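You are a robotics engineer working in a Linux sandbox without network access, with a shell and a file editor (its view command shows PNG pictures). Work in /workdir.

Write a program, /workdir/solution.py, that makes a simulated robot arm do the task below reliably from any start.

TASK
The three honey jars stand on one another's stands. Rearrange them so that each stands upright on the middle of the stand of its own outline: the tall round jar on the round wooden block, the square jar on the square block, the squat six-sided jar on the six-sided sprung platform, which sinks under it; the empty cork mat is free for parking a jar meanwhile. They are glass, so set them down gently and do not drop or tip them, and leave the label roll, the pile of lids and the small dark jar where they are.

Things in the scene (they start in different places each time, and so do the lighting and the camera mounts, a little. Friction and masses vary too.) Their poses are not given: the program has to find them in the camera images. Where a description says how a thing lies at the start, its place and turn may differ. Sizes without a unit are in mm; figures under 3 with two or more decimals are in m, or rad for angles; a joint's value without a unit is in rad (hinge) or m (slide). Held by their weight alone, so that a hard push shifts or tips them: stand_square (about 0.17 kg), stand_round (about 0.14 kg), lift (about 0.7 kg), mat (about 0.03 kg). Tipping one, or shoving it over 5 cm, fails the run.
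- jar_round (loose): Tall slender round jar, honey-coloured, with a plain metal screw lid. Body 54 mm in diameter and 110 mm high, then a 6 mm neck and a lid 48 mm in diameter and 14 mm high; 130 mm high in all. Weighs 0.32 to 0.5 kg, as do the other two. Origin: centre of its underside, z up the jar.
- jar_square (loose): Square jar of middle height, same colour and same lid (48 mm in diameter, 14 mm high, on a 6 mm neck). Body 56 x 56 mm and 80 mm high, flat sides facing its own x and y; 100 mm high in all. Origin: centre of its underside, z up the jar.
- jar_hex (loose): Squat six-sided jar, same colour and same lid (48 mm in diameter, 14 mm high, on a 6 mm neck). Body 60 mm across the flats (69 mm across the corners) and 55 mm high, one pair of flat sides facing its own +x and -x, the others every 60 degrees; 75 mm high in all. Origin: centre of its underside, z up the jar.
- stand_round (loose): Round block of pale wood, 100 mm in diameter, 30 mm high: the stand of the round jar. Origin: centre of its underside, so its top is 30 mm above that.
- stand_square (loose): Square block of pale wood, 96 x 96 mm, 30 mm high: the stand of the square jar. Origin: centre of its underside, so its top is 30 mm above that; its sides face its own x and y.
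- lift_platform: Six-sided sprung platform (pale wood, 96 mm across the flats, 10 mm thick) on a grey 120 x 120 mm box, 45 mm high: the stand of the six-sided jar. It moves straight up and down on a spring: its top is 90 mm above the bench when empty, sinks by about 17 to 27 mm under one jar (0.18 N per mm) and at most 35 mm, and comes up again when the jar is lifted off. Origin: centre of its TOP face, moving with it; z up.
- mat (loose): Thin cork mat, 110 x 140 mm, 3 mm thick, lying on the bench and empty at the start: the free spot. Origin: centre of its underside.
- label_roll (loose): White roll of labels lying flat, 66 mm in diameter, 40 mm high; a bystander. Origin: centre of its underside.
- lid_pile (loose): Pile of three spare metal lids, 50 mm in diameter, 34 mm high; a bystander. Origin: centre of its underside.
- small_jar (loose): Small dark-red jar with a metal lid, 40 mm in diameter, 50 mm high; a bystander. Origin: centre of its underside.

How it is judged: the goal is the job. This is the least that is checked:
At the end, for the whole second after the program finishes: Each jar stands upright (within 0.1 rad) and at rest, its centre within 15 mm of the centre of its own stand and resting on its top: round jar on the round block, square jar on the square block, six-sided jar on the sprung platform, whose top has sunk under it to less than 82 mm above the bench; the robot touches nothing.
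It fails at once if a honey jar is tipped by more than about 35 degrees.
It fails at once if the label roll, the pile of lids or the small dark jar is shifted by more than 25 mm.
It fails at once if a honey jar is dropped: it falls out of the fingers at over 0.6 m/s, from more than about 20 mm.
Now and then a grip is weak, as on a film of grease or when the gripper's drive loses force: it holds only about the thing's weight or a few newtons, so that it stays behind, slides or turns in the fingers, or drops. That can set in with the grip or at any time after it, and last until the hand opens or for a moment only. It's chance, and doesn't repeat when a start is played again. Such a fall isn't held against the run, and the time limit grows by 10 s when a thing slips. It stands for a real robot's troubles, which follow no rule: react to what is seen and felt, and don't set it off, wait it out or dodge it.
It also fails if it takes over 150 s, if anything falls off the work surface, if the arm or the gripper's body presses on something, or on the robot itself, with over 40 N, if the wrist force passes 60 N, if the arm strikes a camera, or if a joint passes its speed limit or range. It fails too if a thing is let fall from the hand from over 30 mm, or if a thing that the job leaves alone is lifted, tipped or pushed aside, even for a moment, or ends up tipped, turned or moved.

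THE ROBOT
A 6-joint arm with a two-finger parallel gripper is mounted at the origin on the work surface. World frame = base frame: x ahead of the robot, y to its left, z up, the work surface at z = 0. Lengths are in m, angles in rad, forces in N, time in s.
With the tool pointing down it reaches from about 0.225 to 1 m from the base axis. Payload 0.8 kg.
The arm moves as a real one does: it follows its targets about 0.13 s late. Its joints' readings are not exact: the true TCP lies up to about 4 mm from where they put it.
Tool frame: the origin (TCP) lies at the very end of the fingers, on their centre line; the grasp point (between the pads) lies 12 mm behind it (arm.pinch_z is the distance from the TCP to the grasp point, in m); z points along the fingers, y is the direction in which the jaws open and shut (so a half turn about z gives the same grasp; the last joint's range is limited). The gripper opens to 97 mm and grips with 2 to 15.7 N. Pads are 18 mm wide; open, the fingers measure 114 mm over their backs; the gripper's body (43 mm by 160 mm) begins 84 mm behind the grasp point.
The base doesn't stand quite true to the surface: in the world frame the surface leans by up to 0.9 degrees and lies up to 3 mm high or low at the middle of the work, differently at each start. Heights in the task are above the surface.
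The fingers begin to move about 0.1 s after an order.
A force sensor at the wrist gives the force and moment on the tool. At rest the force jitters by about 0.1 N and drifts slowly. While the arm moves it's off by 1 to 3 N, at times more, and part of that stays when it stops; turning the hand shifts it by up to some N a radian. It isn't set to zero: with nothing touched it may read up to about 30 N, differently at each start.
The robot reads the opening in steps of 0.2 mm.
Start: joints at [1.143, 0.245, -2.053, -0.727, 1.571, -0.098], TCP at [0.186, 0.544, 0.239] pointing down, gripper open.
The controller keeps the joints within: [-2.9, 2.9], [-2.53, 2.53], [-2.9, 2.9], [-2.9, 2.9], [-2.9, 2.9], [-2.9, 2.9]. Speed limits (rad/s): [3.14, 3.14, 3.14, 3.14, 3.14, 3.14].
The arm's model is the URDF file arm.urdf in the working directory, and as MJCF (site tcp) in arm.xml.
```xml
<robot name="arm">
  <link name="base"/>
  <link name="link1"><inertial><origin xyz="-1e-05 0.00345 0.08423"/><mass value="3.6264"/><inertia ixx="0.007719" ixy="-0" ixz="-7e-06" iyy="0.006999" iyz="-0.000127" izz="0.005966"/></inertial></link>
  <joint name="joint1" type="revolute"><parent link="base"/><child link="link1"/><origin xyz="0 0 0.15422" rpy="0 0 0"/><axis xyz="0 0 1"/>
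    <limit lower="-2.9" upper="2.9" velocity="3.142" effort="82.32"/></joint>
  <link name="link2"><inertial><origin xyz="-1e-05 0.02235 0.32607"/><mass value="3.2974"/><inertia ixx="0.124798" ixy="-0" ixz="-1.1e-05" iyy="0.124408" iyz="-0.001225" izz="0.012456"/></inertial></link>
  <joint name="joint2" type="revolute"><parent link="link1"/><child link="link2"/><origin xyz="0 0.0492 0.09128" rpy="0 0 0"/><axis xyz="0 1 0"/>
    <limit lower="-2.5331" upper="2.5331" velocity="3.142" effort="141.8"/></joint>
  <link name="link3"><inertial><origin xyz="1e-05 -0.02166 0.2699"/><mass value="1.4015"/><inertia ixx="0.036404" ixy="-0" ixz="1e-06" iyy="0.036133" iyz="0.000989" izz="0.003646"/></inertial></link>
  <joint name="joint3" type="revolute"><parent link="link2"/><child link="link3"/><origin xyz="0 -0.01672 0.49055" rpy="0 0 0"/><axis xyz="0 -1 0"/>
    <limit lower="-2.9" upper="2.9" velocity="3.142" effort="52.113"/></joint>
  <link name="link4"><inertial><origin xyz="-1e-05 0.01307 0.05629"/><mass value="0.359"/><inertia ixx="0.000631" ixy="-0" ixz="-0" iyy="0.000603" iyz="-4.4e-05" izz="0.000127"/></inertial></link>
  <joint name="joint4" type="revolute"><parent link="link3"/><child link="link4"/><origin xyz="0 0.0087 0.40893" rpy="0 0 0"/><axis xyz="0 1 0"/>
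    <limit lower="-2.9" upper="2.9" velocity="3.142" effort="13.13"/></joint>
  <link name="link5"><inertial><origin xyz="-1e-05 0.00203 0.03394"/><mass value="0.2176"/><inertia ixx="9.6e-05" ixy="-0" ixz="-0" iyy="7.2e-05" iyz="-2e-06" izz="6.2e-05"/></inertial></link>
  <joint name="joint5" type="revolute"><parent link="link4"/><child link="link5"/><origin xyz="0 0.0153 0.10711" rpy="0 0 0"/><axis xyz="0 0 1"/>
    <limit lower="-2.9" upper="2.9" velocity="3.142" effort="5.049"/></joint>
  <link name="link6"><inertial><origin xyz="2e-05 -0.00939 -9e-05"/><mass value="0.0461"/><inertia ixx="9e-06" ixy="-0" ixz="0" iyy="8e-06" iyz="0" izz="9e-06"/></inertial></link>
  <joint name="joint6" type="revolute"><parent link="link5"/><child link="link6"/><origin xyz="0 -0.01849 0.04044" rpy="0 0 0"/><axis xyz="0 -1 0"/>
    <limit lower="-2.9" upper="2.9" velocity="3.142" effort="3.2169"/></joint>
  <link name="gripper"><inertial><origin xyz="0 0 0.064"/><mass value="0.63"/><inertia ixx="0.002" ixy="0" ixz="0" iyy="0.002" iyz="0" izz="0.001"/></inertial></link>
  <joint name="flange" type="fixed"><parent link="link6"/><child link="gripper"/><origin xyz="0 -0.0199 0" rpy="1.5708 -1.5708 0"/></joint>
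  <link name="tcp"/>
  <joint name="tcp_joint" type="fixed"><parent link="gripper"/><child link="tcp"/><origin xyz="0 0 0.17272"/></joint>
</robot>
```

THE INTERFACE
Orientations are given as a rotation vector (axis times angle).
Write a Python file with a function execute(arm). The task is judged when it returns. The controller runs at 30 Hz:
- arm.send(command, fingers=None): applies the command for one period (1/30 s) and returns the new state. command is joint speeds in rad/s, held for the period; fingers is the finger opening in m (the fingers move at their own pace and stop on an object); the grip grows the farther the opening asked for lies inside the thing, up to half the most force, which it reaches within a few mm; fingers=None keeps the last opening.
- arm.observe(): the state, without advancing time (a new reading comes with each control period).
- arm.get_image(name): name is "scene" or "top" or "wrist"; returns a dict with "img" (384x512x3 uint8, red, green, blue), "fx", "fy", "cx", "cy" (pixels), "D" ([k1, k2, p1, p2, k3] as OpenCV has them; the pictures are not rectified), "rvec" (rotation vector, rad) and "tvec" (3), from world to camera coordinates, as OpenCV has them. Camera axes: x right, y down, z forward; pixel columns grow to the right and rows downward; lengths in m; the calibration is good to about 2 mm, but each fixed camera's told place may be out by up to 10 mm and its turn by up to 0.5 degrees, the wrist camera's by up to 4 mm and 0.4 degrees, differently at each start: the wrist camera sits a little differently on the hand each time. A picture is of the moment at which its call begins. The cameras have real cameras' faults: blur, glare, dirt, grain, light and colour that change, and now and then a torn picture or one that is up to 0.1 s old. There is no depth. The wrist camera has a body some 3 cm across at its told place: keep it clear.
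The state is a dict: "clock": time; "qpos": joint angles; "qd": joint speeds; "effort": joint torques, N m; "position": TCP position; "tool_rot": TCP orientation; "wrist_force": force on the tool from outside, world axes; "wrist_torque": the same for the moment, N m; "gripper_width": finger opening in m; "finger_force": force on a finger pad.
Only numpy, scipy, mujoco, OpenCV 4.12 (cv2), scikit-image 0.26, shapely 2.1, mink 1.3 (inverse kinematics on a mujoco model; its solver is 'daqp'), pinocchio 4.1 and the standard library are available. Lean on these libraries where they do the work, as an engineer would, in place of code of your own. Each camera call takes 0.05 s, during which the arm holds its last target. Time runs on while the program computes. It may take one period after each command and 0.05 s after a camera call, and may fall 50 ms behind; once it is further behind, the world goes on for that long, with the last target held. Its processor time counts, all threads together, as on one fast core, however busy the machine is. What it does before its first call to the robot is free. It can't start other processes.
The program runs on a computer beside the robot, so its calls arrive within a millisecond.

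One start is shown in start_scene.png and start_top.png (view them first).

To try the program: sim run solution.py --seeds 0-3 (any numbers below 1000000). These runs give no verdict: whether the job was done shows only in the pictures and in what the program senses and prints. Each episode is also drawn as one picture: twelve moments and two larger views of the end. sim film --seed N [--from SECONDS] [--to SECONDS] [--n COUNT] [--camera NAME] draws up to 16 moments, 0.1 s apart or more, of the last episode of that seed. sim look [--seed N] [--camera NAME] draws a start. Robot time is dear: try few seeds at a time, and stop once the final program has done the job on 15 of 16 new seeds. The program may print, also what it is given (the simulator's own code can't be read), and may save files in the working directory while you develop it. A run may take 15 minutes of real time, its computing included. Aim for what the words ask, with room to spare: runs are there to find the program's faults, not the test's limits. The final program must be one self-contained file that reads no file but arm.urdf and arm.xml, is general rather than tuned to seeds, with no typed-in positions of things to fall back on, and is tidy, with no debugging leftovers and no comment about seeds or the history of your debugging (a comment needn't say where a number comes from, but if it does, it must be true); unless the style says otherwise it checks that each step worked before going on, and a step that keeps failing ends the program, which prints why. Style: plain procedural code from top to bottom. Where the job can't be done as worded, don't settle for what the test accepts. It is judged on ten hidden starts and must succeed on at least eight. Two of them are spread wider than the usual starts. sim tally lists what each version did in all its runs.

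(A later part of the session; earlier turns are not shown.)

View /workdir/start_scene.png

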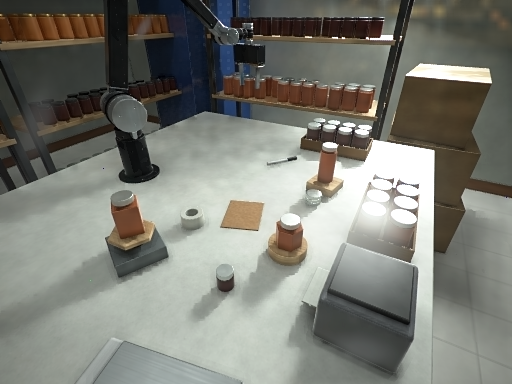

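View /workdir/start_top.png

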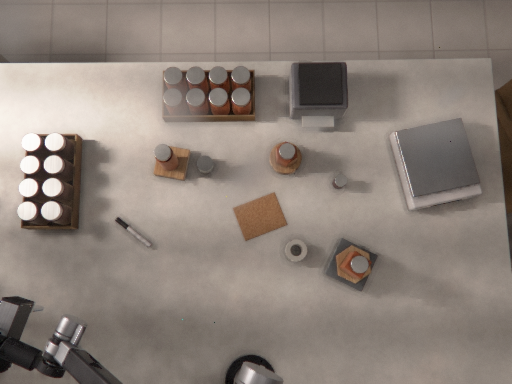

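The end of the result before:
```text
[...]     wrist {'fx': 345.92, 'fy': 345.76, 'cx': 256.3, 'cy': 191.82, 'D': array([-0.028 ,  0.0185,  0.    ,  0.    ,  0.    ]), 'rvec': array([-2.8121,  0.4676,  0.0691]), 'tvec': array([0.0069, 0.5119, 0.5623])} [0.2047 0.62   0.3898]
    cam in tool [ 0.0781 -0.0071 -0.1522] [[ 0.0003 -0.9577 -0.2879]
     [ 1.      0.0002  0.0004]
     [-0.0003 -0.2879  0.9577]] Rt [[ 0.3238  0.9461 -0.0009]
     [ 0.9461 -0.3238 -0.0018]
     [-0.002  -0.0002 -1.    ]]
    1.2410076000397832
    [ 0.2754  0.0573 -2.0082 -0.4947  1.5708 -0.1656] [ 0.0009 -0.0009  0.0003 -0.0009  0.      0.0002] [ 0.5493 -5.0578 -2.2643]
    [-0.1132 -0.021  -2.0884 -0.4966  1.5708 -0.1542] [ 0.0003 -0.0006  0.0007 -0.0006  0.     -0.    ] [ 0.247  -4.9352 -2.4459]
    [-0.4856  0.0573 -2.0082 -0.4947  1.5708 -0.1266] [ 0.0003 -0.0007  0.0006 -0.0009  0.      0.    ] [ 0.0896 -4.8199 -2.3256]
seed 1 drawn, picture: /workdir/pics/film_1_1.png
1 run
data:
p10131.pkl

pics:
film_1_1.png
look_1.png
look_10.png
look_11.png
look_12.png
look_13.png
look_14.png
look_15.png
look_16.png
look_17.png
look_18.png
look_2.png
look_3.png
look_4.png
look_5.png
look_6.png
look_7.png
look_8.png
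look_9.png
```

```bash
cd /workdir; python -c "
import pickle,cv2,numpy as np
out,log=pickle.load(open('data/p10131.pkl','rb'))
ims=[o[1]['img'][...,::-1] for o in out]
cv2.imwrite('/tmp/m.png',cv2.resize(np.vstack([np.hstack(ims[2:4]),np.hstack(ims[4:])]),None,fx=1.5,fy=1.5))
np.set_printoptions(precision=3,suppress=True,linewidth=160)
for q,s in log[:70:3]:print(s['clock'],s['qpos']-q,s['wrist_force'],s['wrist_torque'])
"
```

View /tmp/m.png

```text
0.1833 [ 0.     0.     0.001  0.003  0.    -0.   ] [ 0.84  -5.098 -2.3  ] [-0.064  0.015 -0.06 ]
0.2833 [ 0.003  0.003  0.003  0.003  0.    -0.   ] [ 0.869 -5.247 -2.386] [-0.061  0.025 -0.062]
0.3833 [ 0.015  0.012  0.011 -0.001  0.    -0.001] [-0.037 -5.163 -2.687] [-0.045  0.045 -0.057]
0.4833 [ 0.032  0.023  0.021 -0.005  0.    -0.002] [ 0.642 -3.686 -1.903] [-0.018  0.043 -0.049]
0.5833 [ 0.05   0.033  0.027 -0.012  0.    -0.002] [ 0.742 -2.448 -1.637] [-0.03   0.051 -0.058]
0.6833 [ 0.071  0.041  0.029 -0.017  0.     0.001] [ 0.089 -3.986 -3.766] [-0.032  0.054 -0.061]
0.7833 [ 0.092  0.046  0.027 -0.024  0.     0.006] [ 0.614 -4.718 -4.023] [-0.017  0.049 -0.068]
0.8833 [ 0.11   0.045  0.02  -0.031  0.     0.013] [-0.467 -5.044 -2.295] [-0.039  0.047 -0.072]
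0.9833 [ 0.122  0.037  0.007 -0.036  0.     0.017] [ 1.523 -5.587 -2.547] [-0.034  0.038 -0.073]
1.0833 [ 0.125  0.025 -0.007 -0.038  0.     0.018] [-1.336 -4.407 -0.887] [-0.03   0.008 -0.082]
1.1833 [ 0.119  0.011 -0.027 -0.037 -0.     0.017] [-1.676 -6.064 -3.998] [-0.062  0.039 -0.079]
1.2833 [ 0.105 -0.001 -0.038 -0.034 -0.     0.013] [ 1.43  -4.413 -1.715] [-0.056  0.022 -0.081]
1.3833 [ 0.085 -0.01  -0.04  -0.029 -0.     0.009] [ 2.533 -4.507 -1.391] [-0.059  0.008 -0.084]
1.4833 [ 0.063 -0.018 -0.037 -0.024 -0.     0.005] [ 1.54  -4.702 -1.441] [-0.067  0.015 -0.09 ]
1.5833 [ 0.041 -0.019 -0.029 -0.018 -0.     0.003] [ 0.344 -4.134 -3.483] [-0.069  0.013 -0.093]
1.6833 [ 0.022 -0.016 -0.019 -0.011 -0.     0.002] [ 0.32  -5.441 -2.131] [-0.06   0.02  -0.088]
1.7833 [ 0.008 -0.01  -0.009 -0.006 -0.     0.001] [ 0.057 -5.079 -1.839] [-0.053  0.018 -0.09 ]
1.8833 [ 0.002 -0.005 -0.004 -0.003 -0.     0.001] [ 0.235 -4.935 -1.813] [-0.043  0.03  -0.088]
1.9833 [ 0.001 -0.003 -0.002 -0.002  0.     0.001] [ 0.346 -5.132 -2.226] [-0.031  0.041 -0.083]
2.0833 [ 0.001 -0.002 -0.001 -0.001  0.     0.   ] [ 0.601 -4.977 -2.282] [-0.034  0.042 -0.078]
2.1833 [ 0.001 -0.001 -0.    -0.001  0.     0.   ] [ 0.502 -5.007 -2.438] [-0.028  0.038 -0.084]
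2.2833 [ 0.001 -0.001  0.    -0.001  0.     0.   ] [ 0.59  -5.107 -2.256] [-0.026  0.032 -0.085]
2.4333 [ 0.001 -0.001  0.001 -0.001  0.     0.   ] [ 0.217 -5.309 -2.348] [-0.024  0.034 -0.084]
2.5333 [ 0.003  0.001  0.002 -0.001  0.    -0.   ] [ 0.27  -4.771 -2.267] [-0.025  0.039 -0.092]
```

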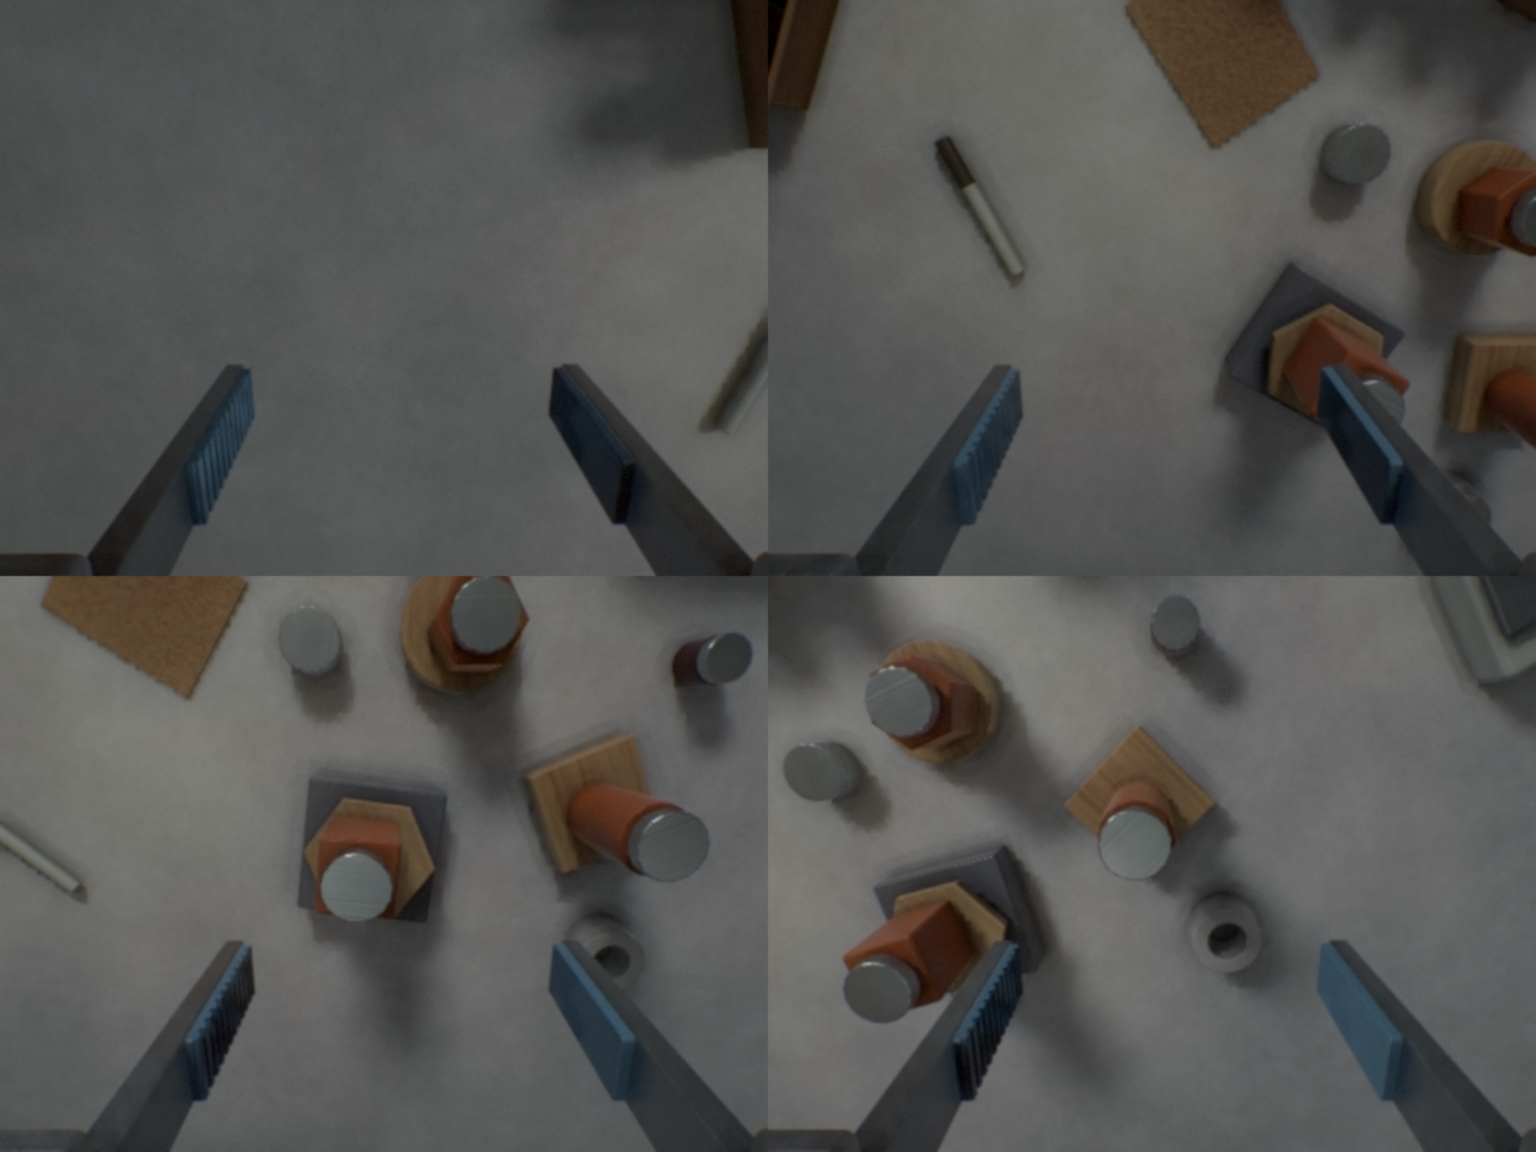

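```bash
cd /workdir; for s in $(seq 13 36); do sim look --seed $s --camera top >/dev/null; done; ls pics | wc -l; cat > t1.py <<'E'
import pickle,cv2,numpy as np
from scipy.spatial.transform import Rotation as Rot
out,log=pickle.load(open('data/p10131.pkl','rb'))
for n,im,s in out[2:]:
    R=Rot.from_rotvec(im['rvec']).as_matrix();c=-R.T@im['tvec'];Rt=Rot.from_rotvec(s['tool_rot']).as_matrix();print(Rt.T@(c-s['position']))
def feat(img):
    f=cv2.GaussianBlur(img.astype(np.float32),(0,0),.8)
    g=f/ (f.sum(2,keepdims=True)+1e-3)
    m=np.median(g[60:330].reshape(-1,3),0)
    f=f/(3*m)
    r,g,b=f.transpose(2,0,1)
    return (r-b)/(r+b+12),(r-g)/np.maximum(r-b,4)
rows=[]
for i in [7,8,11,12,14,15,17,18]:
    img=cv2.imread(f'pics/look_{i}.png')[...,::-1];w,h=feat(img)
    t=np.hstack([img[40:300,:440,::-1],cv2.applyColorMap(np.uint8(np.clip(w/.6,0,1)*255),cv2.COLORMAP_JET)[40:300,:440]])
    rows.append(t)
cv2.imwrite('/tmp/m.png',np.vstack([np.hstack(rows[2*i:2*i+2]) for i in range(4)]))
rows=[]
for n,im,s in out[3:]:
    img=im['img'];w,h=feat(img)
    rows.append(np.hstack([img[...,::-1],cv2.applyColorMap(np.uint8(np.clip(w/.6,0,1)*255),cv2.COLORMAP_JET),cv2.applyColorMap(np.uint8(np.clip(h*(w>.1),0,1)*255),cv2.COLORMAP_JET)]))
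cv2.imwrite('/tmp/m2.png',np.vstack(rows))
E
python t1.py
```

View /tmp/m.png

View /tmp/m2.png

```text
43
[ 0.07809733 -0.0070884  -0.15220981]
[ 0.07805432 -0.00709383 -0.15220891]
[ 0.07809753 -0.00709066 -0.15220733]
[ 0.07808446 -0.00709034 -0.15222107]
```

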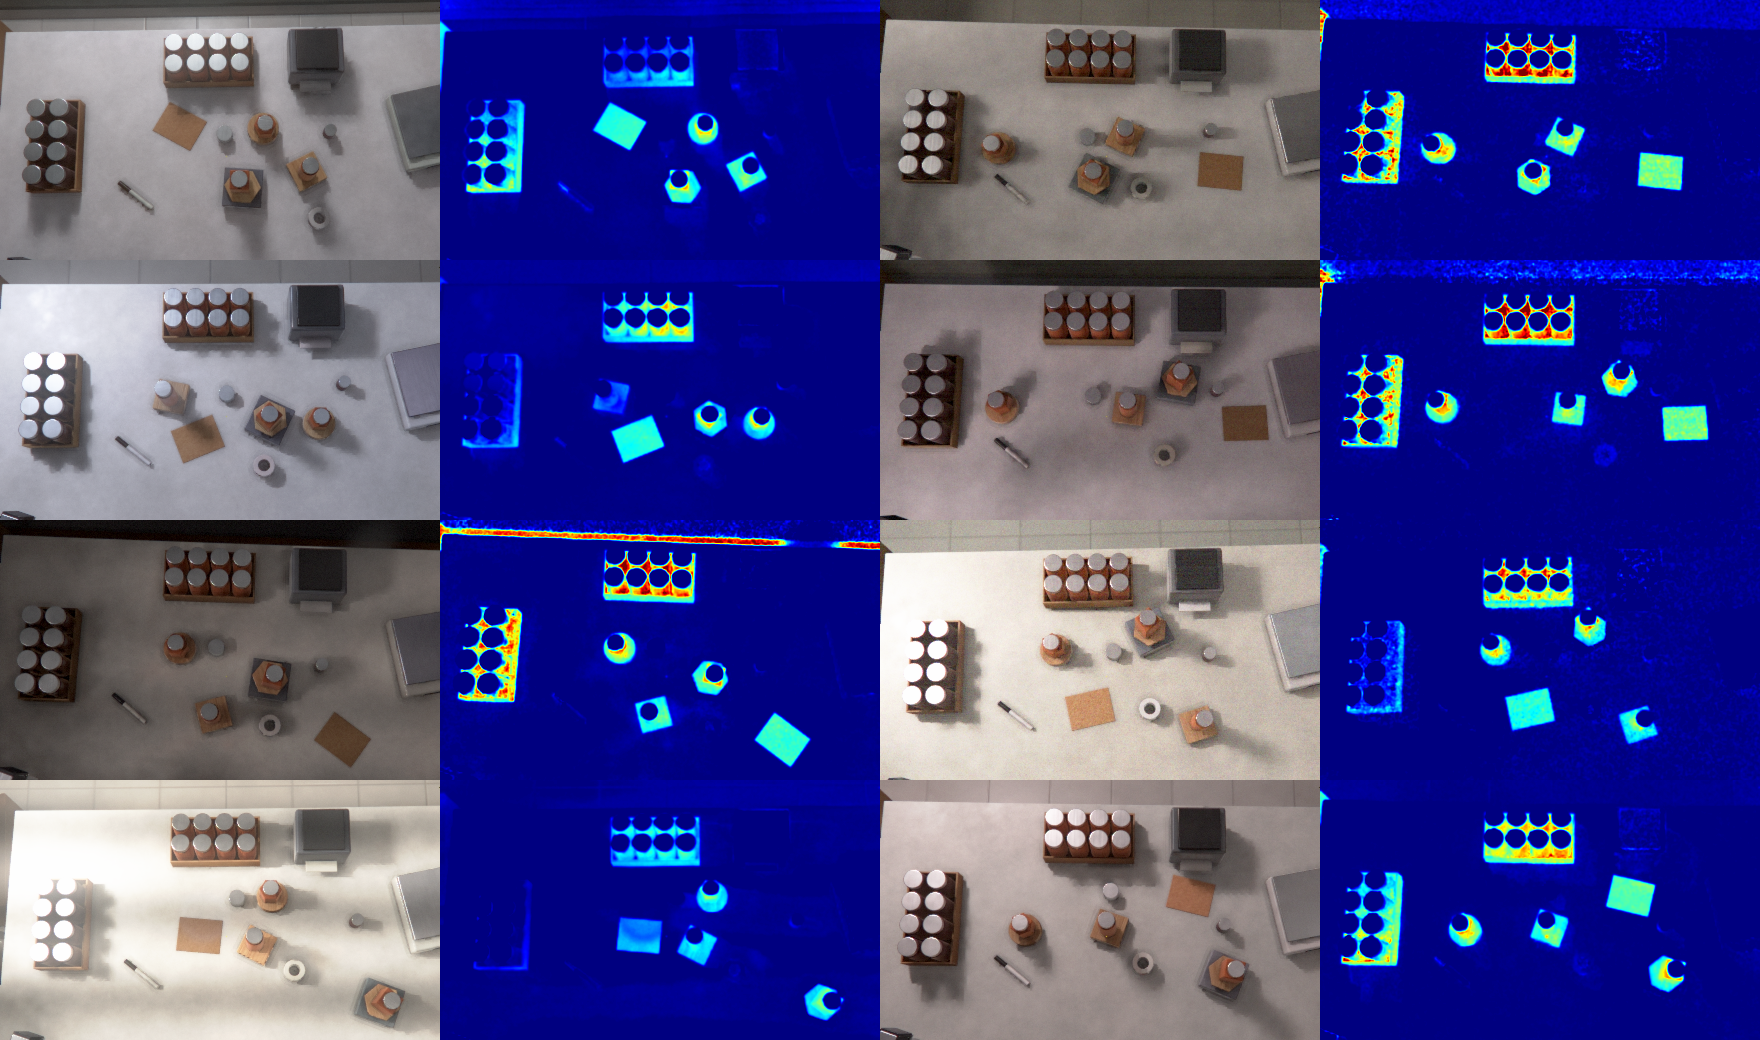

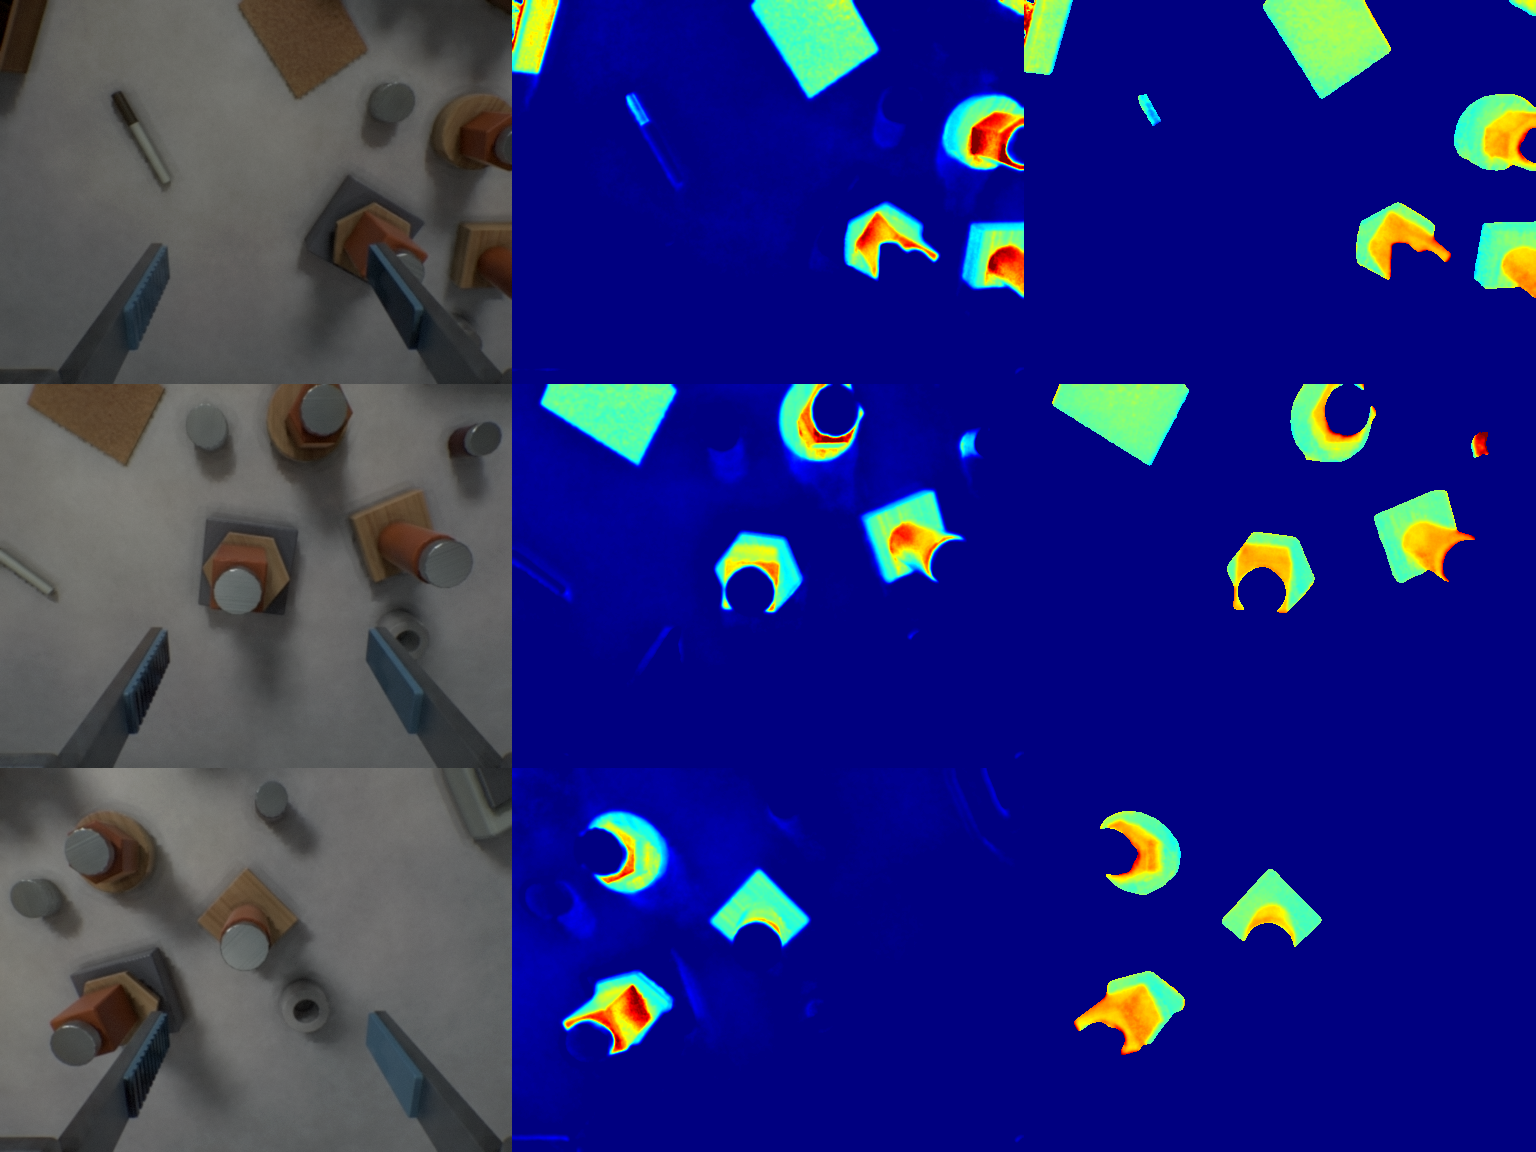

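```bash
cd /workdir; cat > core.py <<'E'
import cv2
import mink
import mujoco
import numpy as np
from scipy import ndimage
from scipy.optimize import least_squares
from scipy.spatial.transform import Rotation
from skimage.feature import peak_local_max
from skimage.filters import threshold_otsu
from skimage.measure import find_contours

cv2.setNumThreads(1)
DT = 1 / 30
LOOK_Z = 0.26
CELL = 0.005
GRID_X, GRID_Y = np.meshgrid(np.arange(0, 1.05, CELL), np.arange(-0.85, 0.85, CELL), indexing="ij")
MODEL = mujoco.MjModel.from_xml_path("arm.xml")

def turn(yaw):
    c, s = np.cos(yaw), np.sin(yaw)
    return np.array([[c, -s], [s, c]])

def bearing(xy):
    return np.arctan2(xy[1], xy[0])

def step(robot, pose, fingers=None):
    joints = robot["joints"]
    before = joints.q
    down = Rotation.from_euler("xz", [np.pi, pose[3]]).as_matrix()
    robot["task"].set_target(mink.SE3.from_rotation_and_translation(mink.SO3.from_matrix(down), pose[:3]))
    for _ in range(2):
        joints.integrate_inplace(mink.solve_ik(joints, [robot["task"]], DT, "daqp", damping=1e-6), DT)
    robot["pose"] = np.array(pose, float)
    return robot["arm"].send((joints.q - before) / DT, fingers)

def hold(robot, seconds, fingers=None):
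    return [step(robot, robot["pose"], fingers) for _ in range(round(seconds / DT))]

def move(robot, goal, speed=0.4, fingers=None):
    start, delta = robot["pose"], np.array(goal) - robot["pose"]
    d=np.linalg.norm(delta[:3])
    seconds = max(1.57*d / speed, abs(delta[3]) / 1.3, 1.6*np.sqrt(d),0.3)
    for u in np.linspace(0, np.pi, round(seconds / DT) + 1)[1:]:
        step(robot, start + delta * (1 - np.cos(u)) / 2, fingers)

def shoot(robot,name):
    return [robot['arm'].get_image(name) for _ in range(3)]

def colour(shots):
    s=shots[-1]
    K = np.array([[s["fx"], 0, s["cx"]], [0, s["fy"], s["cy"]], [0, 0, 1]])
    a,b,c=[x['img'] for x in shots]
    img=np.maximum(np.minimum(a,b),np.minimum(np.maximum(a,b),c))
    img = cv2.undistort(img, K, np.asarray(s["D"]))
    f=cv2.GaussianBlur(img.astype(np.float32),(0,0),1)
    sub=f[40:-40:4,40:-40:4].reshape(-1,3)+1
    f/=np.median(sub/sub.mean(1,keepdims=True),0)
    r,g,b=f.transpose(2,0,1)
    R=Rotation.from_rotvec(s['rvec']).as_matrix()
    return dict(img=img,K=K,R=R,eye=-R.T@s['tvec'],warm=(r-b)/(r+b+12),hue=(r-g)/np.maximum(r-b,4),grey=g)

def project(view, pts):
    p=(pts-view['eye'])@(view['K']@view['R']).T
    return p[...,:2]/p[...,2:]

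def plan_view(view,key,z):
    uv=project(view,np.dstack([GRID_X,GRID_Y,np.full_like(GRID_X,z)])).astype(np.float32)
    return cv2.remap(view[key],uv,None,cv2.INTER_LINEAR)

def find_sites(view):
    w=plan_view(view,'warm',0.03)
    w=w-ndimage.median_filter(w[::5,::5],11).repeat(5,0).repeat(5,1)[:w.shape[0],:w.shape[1]].clip(None,0.06)
    w=np.clip((w-0.03)/0.06,0,1).astype(np.float32)
    r=np.hypot(*np.mgrid[-22:23,-22:23])*CELL
    disc=r<0.06;ring=(r>0.08)&(r<0.105)
    score=cv2.filter2D(w,-1,disc/disc.sum()-1.5*ring/ring.sum())
    score=cv2.GaussianBlur(score,(0,0),2)
    reach=np.hypot(GRID_X,GRID_Y)
    pk=peak_local_max(score,min_distance=14,threshold_abs=0.1,exclude_border=False)
    return [(np.array([GRID_X[i,j],GRID_Y[i,j]]),score[i,j]) for i,j in pk if .25<reach[i,j]<.9]

def start(arm):
    s=arm.observe()
    joints=mink.Configuration(MODEL,np.array(s['qpos']))
    R=Rotation.from_rotvec(s['tool_rot']).as_matrix()
    return dict(arm=arm,joints=joints,task=mink.FrameTask('tcp','site',1.0,0.3),pose=np.r_[s['position'],bearing(R[:2,0])])
E
cat > t2.py <<'E'
from core import *
import pickle
out,log=pickle.load(open('data/p10131.pkl','rb'))
sh=out[0][1];ims=[]
for i in range(7,43):
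    s=dict(sh,img=np.ascontiguousarray(cv2.imread(f'pics/look_{i}.png')[...,::-1]))
    v=colour([s]*3);c=find_sites(v)
    print(i-6,' '.join('(%.2f %.2f|%.2f)'%(*p,s) for p,s in c))
    im=np.ascontiguousarray(v['img'][...,::-1])
    for k,(p,s) in enumerate(c): cv2.circle(im,tuple(project(v,np.r_[p,.03]).astype(int).tolist()),25,(0,255,0) if k<4 else (0,0,255))
    ims.append(im[40:320,20:460])
ims=ims[12:]
cv2.imwrite('/tmp/m.png',np.vstack([np.hstack(ims[4*i:4*i+4]) for i in range(6)]))
E
python t2.py
```

View /tmp/m.png

```text
1 (0.65 0.23|0.84) (0.49 -0.16|0.64) (0.45 0.04|0.64) (0.63 -0.03|0.62) (0.79 0.05|0.29) (0.68 0.55|0.28) (0.49 0.59|0.28) (0.83 0.22|0.24)
2 (0.49 -0.27|0.84) (0.61 0.02|0.63) (0.58 0.42|0.63) (0.48 0.13|0.63) (0.70 0.55|0.31) (0.84 0.03|0.29) (0.52 0.60|0.26) (0.85 0.24|0.24) (0.33 -0.76|0.20)
3 (0.36 -0.22|0.83) (0.53 -0.06|0.64) (0.47 0.10|0.61) (0.70 0.19|0.60) (0.72 0.52|0.30) (0.54 0.56|0.28) (0.86 -0.00|0.26) (0.87 0.21|0.21)
4 (0.61 -0.03|0.84) (0.51 -0.37|0.72) (0.46 0.10|0.60) (0.56 0.25|0.60) (0.83 0.01|0.30) (0.51 0.57|0.29) (0.69 0.52|0.28) (0.79 0.20|0.24)
5 (0.48 0.17|0.81) (0.54 -0.05|0.58) (0.52 -0.21|0.55) (0.62 0.26|0.55) (0.52 0.57|0.34) (0.81 0.23|0.29) (0.84 0.04|0.27) (0.70 0.56|0.15) (0.07 0.63|0.12)
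6 (0.52 -0.35|0.83) (0.57 0.01|0.66) (0.66 -0.15|0.64) (0.58 0.41|0.64) (0.70 0.56|0.31) (0.52 0.56|0.27) (0.83 0.04|0.27) (0.80 0.23|0.24)
7 (0.61 0.29|0.84) (0.44 0.11|0.65) (0.58 -0.13|0.62) (0.52 -0.29|0.61) (0.70 0.52|0.31) (0.53 0.54|0.29) (0.84 0.00|0.27) (0.80 0.20|0.26) (0.00 0.44|0.15)
8 (0.35 -0.27|0.84) (0.43 0.12|0.64) (0.54 -0.05|0.61) (0.64 0.23|0.59) (0.53 0.61|0.27) (0.84 0.03|0.26) (0.81 0.23|0.24)
9 (0.45 0.14|0.84) (0.39 -0.19|0.64) (0.63 0.24|0.62) (0.70 -0.06|0.61) (0.67 0.55|0.37) (0.50 0.55|0.27) (0.79 0.23|0.23) (0.83 0.04|0.23)
10 (0.64 0.23|0.84) (0.62 -0.10|0.64) (0.48 0.06|0.60) (0.40 -0.21|0.57) (0.56 0.56|0.29) (0.86 0.03|0.27) (0.83 0.23|0.24)
11 (0.56 0.17|0.85) (0.51 -0.01|0.62) (0.34 -0.38|0.60) (0.67 -0.06|0.58) (0.83 0.02|0.27) (0.79 0.20|0.25) (0.49 0.54|0.14)
12 (0.68 -0.18|0.84) (0.57 0.07|0.66) (0.42 -0.28|0.64) (0.57 0.34|0.63) (0.70 0.56|0.33) (0.80 0.23|0.29) (0.52 0.56|0.28) (0.80 0.05|0.28)
13 (0.59 0.25|0.83) (0.58 -0.15|0.66) (0.69 0.01|0.60) (0.43 0.13|0.58) (0.52 0.55|0.27) (0.85 0.03|0.25) (0.80 0.22|0.25) (0.70 0.55|0.20)
14 (0.70 0.24|0.83) (0.43 0.12|0.62) (0.57 -0.17|0.62) (0.57 -0.33|0.55) (0.55 0.57|0.33) (0.82 0.04|0.27) (0.24 0.74|0.11) (0.53 0.71|0.11)
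15 (0.56 0.27|0.84) (0.64 -0.15|0.73) (0.52 -0.37|0.66) (0.58 0.08|0.59) (0.70 0.53|0.34) (0.81 0.20|0.29) (0.85 0.01|0.28) (0.53 0.57|0.27) (0.24 0.69|0.21)
16 (0.64 -0.20|0.84) (0.42 0.16|0.67) (0.60 0.31|0.62) (0.48 -0.31|0.61) (0.66 0.53|0.34) (0.48 0.56|0.29) (0.78 0.21|0.28) (0.82 0.02|0.28) (0.00 0.54|0.11)
17 (0.58 -0.07|0.83) (0.64 0.29|0.73) (0.45 0.11|0.61) (0.43 -0.26|0.52) (0.71 0.53|0.31) (0.54 0.54|0.29) (0.85 0.01|0.27) (0.81 0.20|0.25) (0.53 0.68|0.12)
18 (0.66 -0.05|0.75) (0.64 0.35|0.63) (0.42 -0.29|0.60) (0.51 -0.00|0.40) (0.72 0.52|0.35) (0.55 0.53|0.28) (0.83 0.20|0.27) (0.82 0.03|0.26)
19 (0.48 -0.04|0.84) (0.49 -0.23|0.68) (0.43 0.18|0.59) (0.60 0.19|0.56) (0.70 0.56|0.35) (0.49 0.58|0.29) (0.83 0.04|0.28) (0.79 0.24|0.25) (0.00 0.48|0.15)
20 (0.42 -0.27|0.84) (0.62 -0.20|0.59) (0.55 0.19|0.54) (0.58 0.04|0.52) (0.53 0.57|0.29) (0.85 0.04|0.26) (0.81 0.24|0.24) (0.31 -0.76|0.12)
21 (0.49 -0.34|0.84) (0.58 0.18|0.69) (0.58 0.40|0.64) (0.63 -0.09|0.61) (0.67 0.58|0.38) (0.83 0.05|0.28) (0.48 0.68|0.25) (0.79 0.25|0.24) (0.00 0.48|0.14) (0.00 0.63|0.14)
22 (0.62 0.30|0.83) (0.69 0.03|0.65) (0.44 -0.36|0.59) (0.52 0.05|0.52) (0.50 0.54|0.39) (0.71 0.53|0.37) (0.80 0.21|0.27) (0.85 0.02|0.26)
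23 (0.64 -0.00|0.83) (0.62 0.24|0.69) (0.45 0.08|0.66) (0.45 -0.14|0.58) (0.09 0.47|0.32) (0.82 0.18|0.28) (0.85 0.02|0.26) (0.54 0.56|0.25) (0.11 0.63|0.22)
24 (0.41 0.17|0.83) (0.66 0.19|0.73) (0.53 -0.25|0.63) (0.68 -0.02|0.52) (0.70 0.52|0.37) (0.53 0.53|0.32) (0.84 -0.00|0.25) (0.85 0.22|0.22) (0.23 0.70|0.13) (0.52 0.67|0.11)
25 (0.39 -0.32|0.83) (0.71 -0.10|0.68) (0.59 0.27|0.62) (0.48 0.03|0.58) (0.52 0.55|0.30) (0.69 0.55|0.30) (0.81 0.23|0.27) (0.81 0.05|0.27)
26 (0.68 0.21|0.83) (0.51 0.08|0.64) (0.56 -0.25|0.64) (0.66 -0.09|0.59) (0.71 0.54|0.36) (0.54 0.55|0.30) (0.85 0.01|0.28) (0.86 0.23|0.22)
27 (0.62 -0.04|0.84) (0.50 0.21|0.63) (0.47 -0.18|0.62) (0.66 0.24|0.58) (0.72 0.53|0.28) (0.54 0.57|0.28) (0.86 0.01|0.27) (0.83 0.20|0.24)
28 (0.58 0.35|0.84) (0.47 0.11|0.59) (0.52 -0.04|0.54) (0.48 -0.21|0.54) (0.68 0.52|0.29) (0.49 0.57|0.29) (0.83 0.01|0.28) (0.78 0.20|0.26)
29 (0.52 0.19|0.82) (0.42 -0.33|0.66) (0.42 0.01|0.64) (0.69 -0.00|0.50) (0.68 0.53|0.33) (0.50 0.54|0.31) (0.80 0.21|0.25) (0.85 0.02|0.25) (0.10 0.73|0.14) (0.00 0.59|0.12)
30 (0.42 0.10|0.84) (0.58 0.21|0.66) (0.34 -0.23|0.62) (0.60 -0.05|0.61) (0.67 0.56|0.33) (0.78 0.23|0.28) (0.48 0.59|0.28) (0.83 0.04|0.27) (0.00 0.58|0.13)
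31 (0.58 0.34|0.83) (0.65 -0.01|0.63) (0.46 0.14|0.62) (0.41 -0.22|0.58) (0.69 0.56|0.35) (0.51 0.60|0.28) (0.83 0.04|0.27) (0.79 0.23|0.24) (0.30 -0.76|0.20) (0.15 -0.75|0.13)
32 (0.38 -0.35|0.83) (0.58 -0.16|0.65) (0.45 0.22|0.62) (0.59 0.38|0.56) (0.86 0.04|0.27) (0.82 0.24|0.26) (0.00 0.45|0.23) (0.51 0.57|0.13) (0.42 -0.07|0.10)
33 (0.64 0.32|0.82) (0.46 0.02|0.65) (0.67 0.01|0.63) (0.44 -0.29|0.61) (0.55 0.55|0.31) (0.86 0.01|0.27) (0.83 0.21|0.27) (0.55 0.69|0.11)
34 (0.48 0.16|0.84) (0.67 0.23|0.65) (0.53 -0.06|0.65) (0.38 -0.26|0.59) (0.70 0.54|0.32) (0.53 0.55|0.29) (0.79 0.04|0.28) (0.85 0.23|0.23) (0.12 0.72|0.12) (0.10 0.62|0.11)
35 (0.54 0.09|0.82) (0.53 0.29|0.66) (0.53 -0.21|0.60) (0.55 -0.37|0.59) (0.68 0.55|0.35) (0.50 0.55|0.31) (0.79 0.23|0.27) (0.84 0.03|0.25)
36 (0.62 -0.14|0.84) (0.63 0.38|0.65) (0.43 -0.22|0.64) (0.48 0.06|0.59) (0.53 0.58|0.33) (0.85 0.04|0.28) (0.81 0.24|0.26) (0.32 -0.76|0.20) (0.52 0.72|0.11)
```

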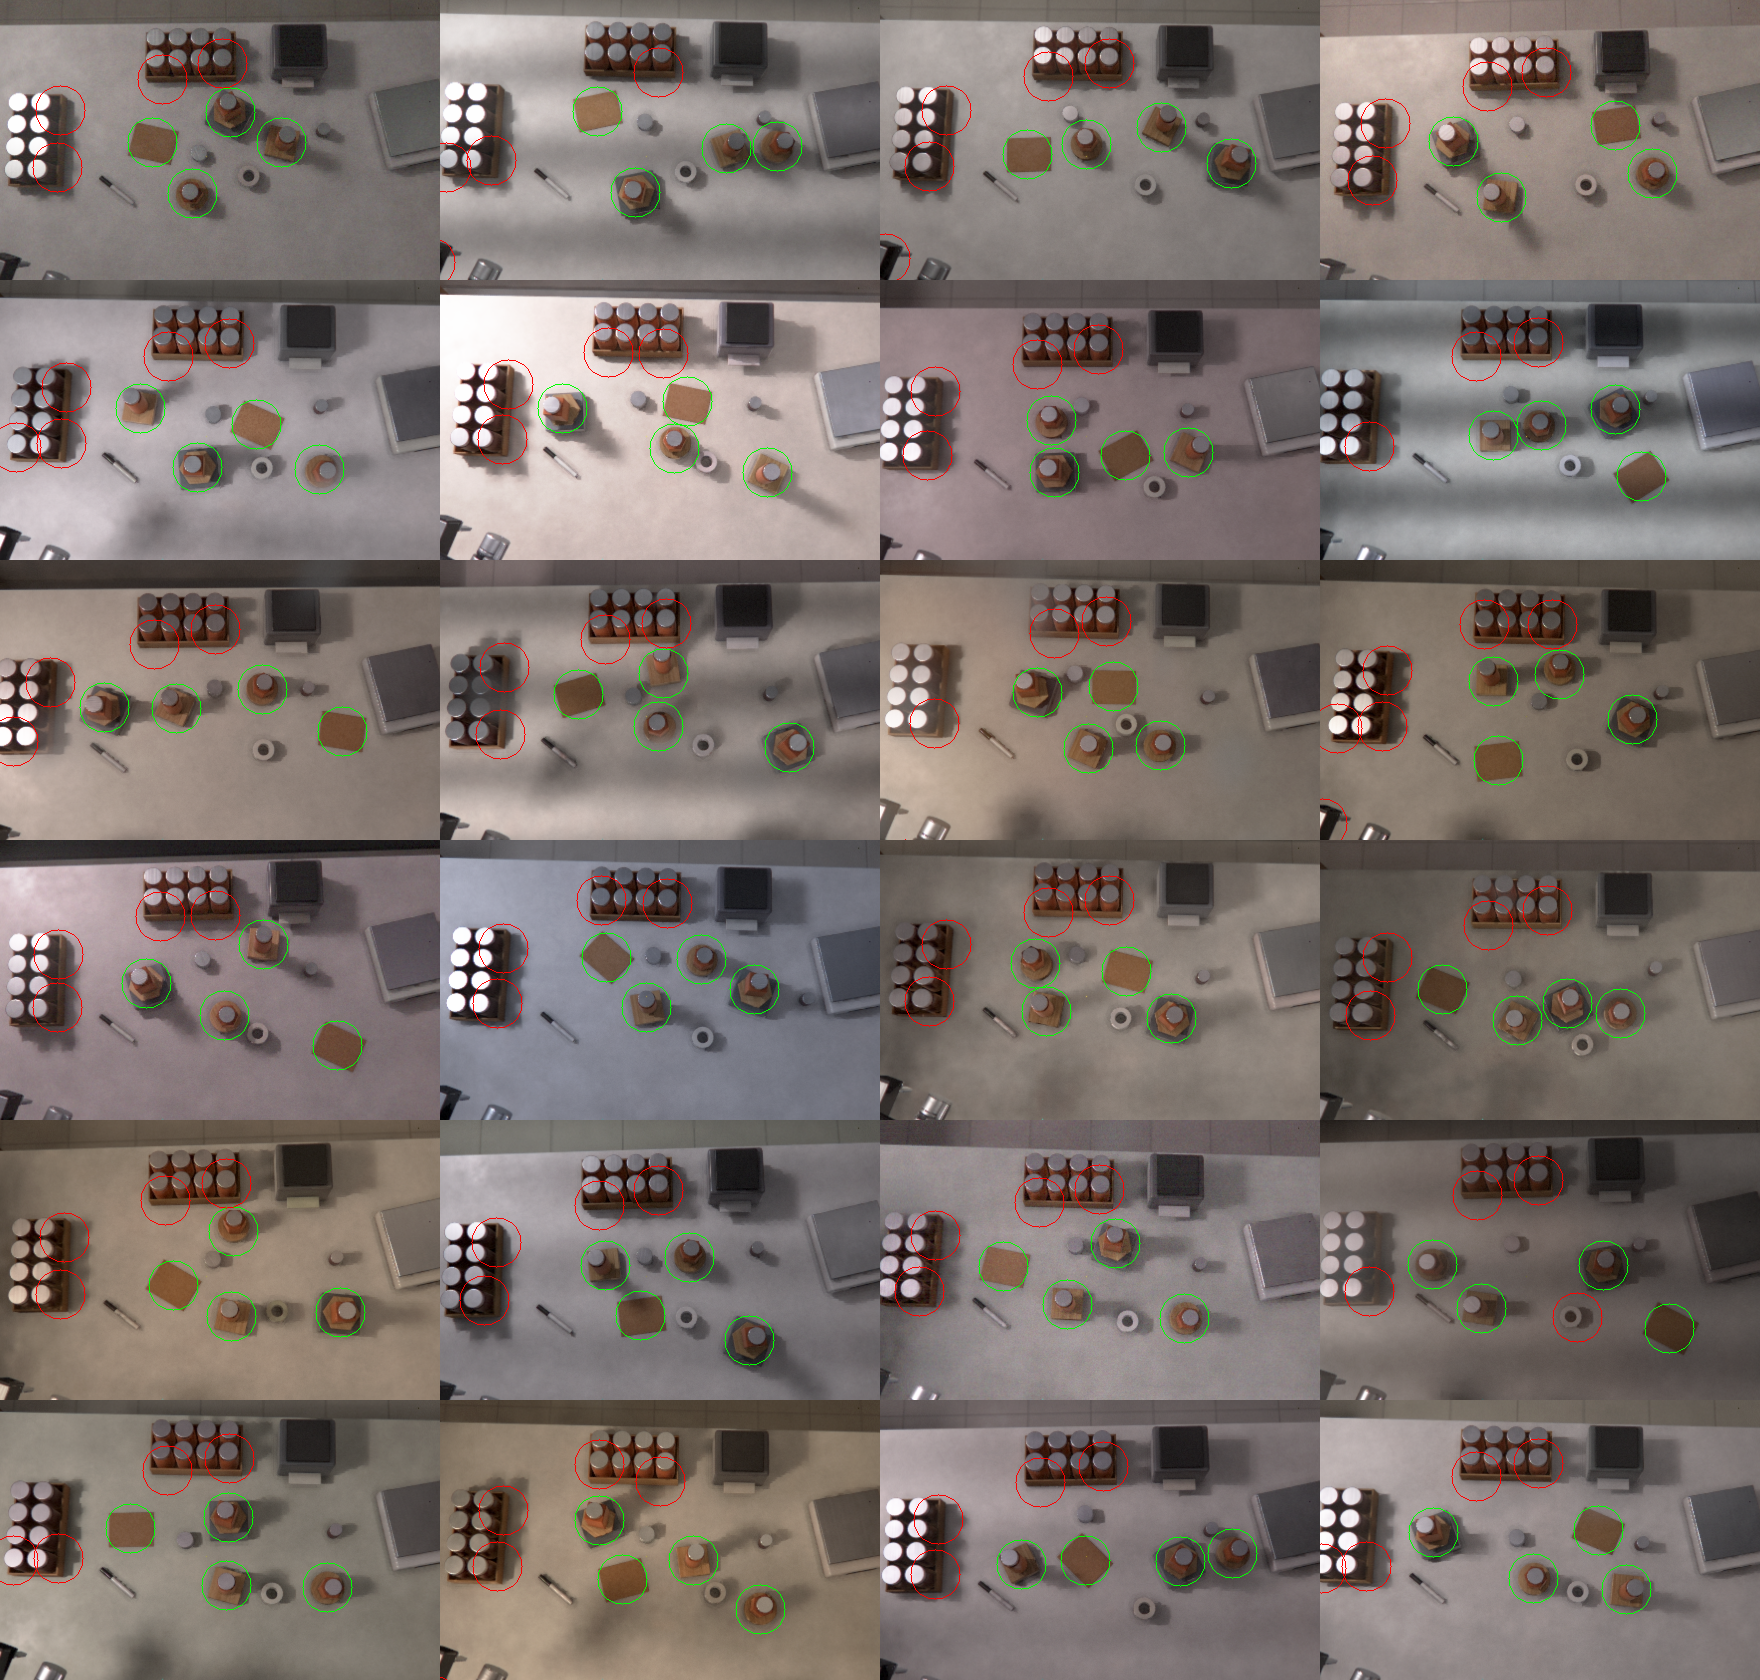

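```bash
cd /workdir; cat core.py > probe.py; cat >> probe.py <<'E'
import pickle
def execute(arm):
    robot=start(arm)
    top=shoot(robot,'top');scene=shoot(robot,'scene');sites=sorted([p for p,s in find_sites(colour(top))[:4]],key=lambda p:-bearing(p))
    out=[]
    for k,xy in enumerate(sites):
        for dy in ([np.pi/2,-np.pi/2] if k==0 else [0]):
            yaw=bearing(xy)+dy;vs=[]
            for side in (.045,-.045):
                move(robot,np.r_[xy+turn(yaw)@[-.035,side-.007],LOOK_Z,yaw]);hold(robot,.35)
                vs.append(shoot(robot,'wrist'))
            out.append((xy,yaw,vs))
    pickle.dump((top,scene,out),open('data/s%d.pkl'%(top[0]['img'].sum()%100000),'wb'))
    print(top[0]['img'].sum()%100000)
E
sim run probe.py --seeds 2,5,11,18,28 || true
```

```text
seed 2: ran (15.33 s)
  peaks (forces smoothed over 0.04 s; joint_speed as a share of its limit): {'wrist_N': 1.01, 'joint_speed': 0.72}
  printed:
    10706
seed 5: ran (15.43 s)
  peaks (forces smoothed over 0.04 s; joint_speed as a share of its limit): {'wrist_N': 1.0, 'joint_speed': 0.67}
  printed:
    96999
seed 11: ran (16.33 s)
  peaks (forces smoothed over 0.04 s; joint_speed as a share of its limit): {'wrist_N': 1.12, 'joint_speed': 0.78}
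  printed:
    89933
seed 18: ran (15.9 s)
  peaks (forces smoothed over 0.04 s; joint_speed as a share of its limit): {'wrist_N': 1.1, 'joint_speed': 0.67}
  printed:
    47873
seed 28: ran (14.7 s)
  peaks (forces smoothed over 0.04 s; joint_speed as a share of its limit): {'wrist_N': 0.98, 'joint_speed': 0.79}
  printed:
    74042
seed 2 drawn, picture: /workdir/pics/film_6_2.png
seed 5 drawn, picture: /workdir/pics/film_6_5.png
seed 11 drawn, picture: /workdir/pics/film_6_11.png
seed 18 drawn, picture: /workdir/pics/film_6_18.png
seed 28 drawn, picture: /workdir/pics/film_6_28.png
5 run
```

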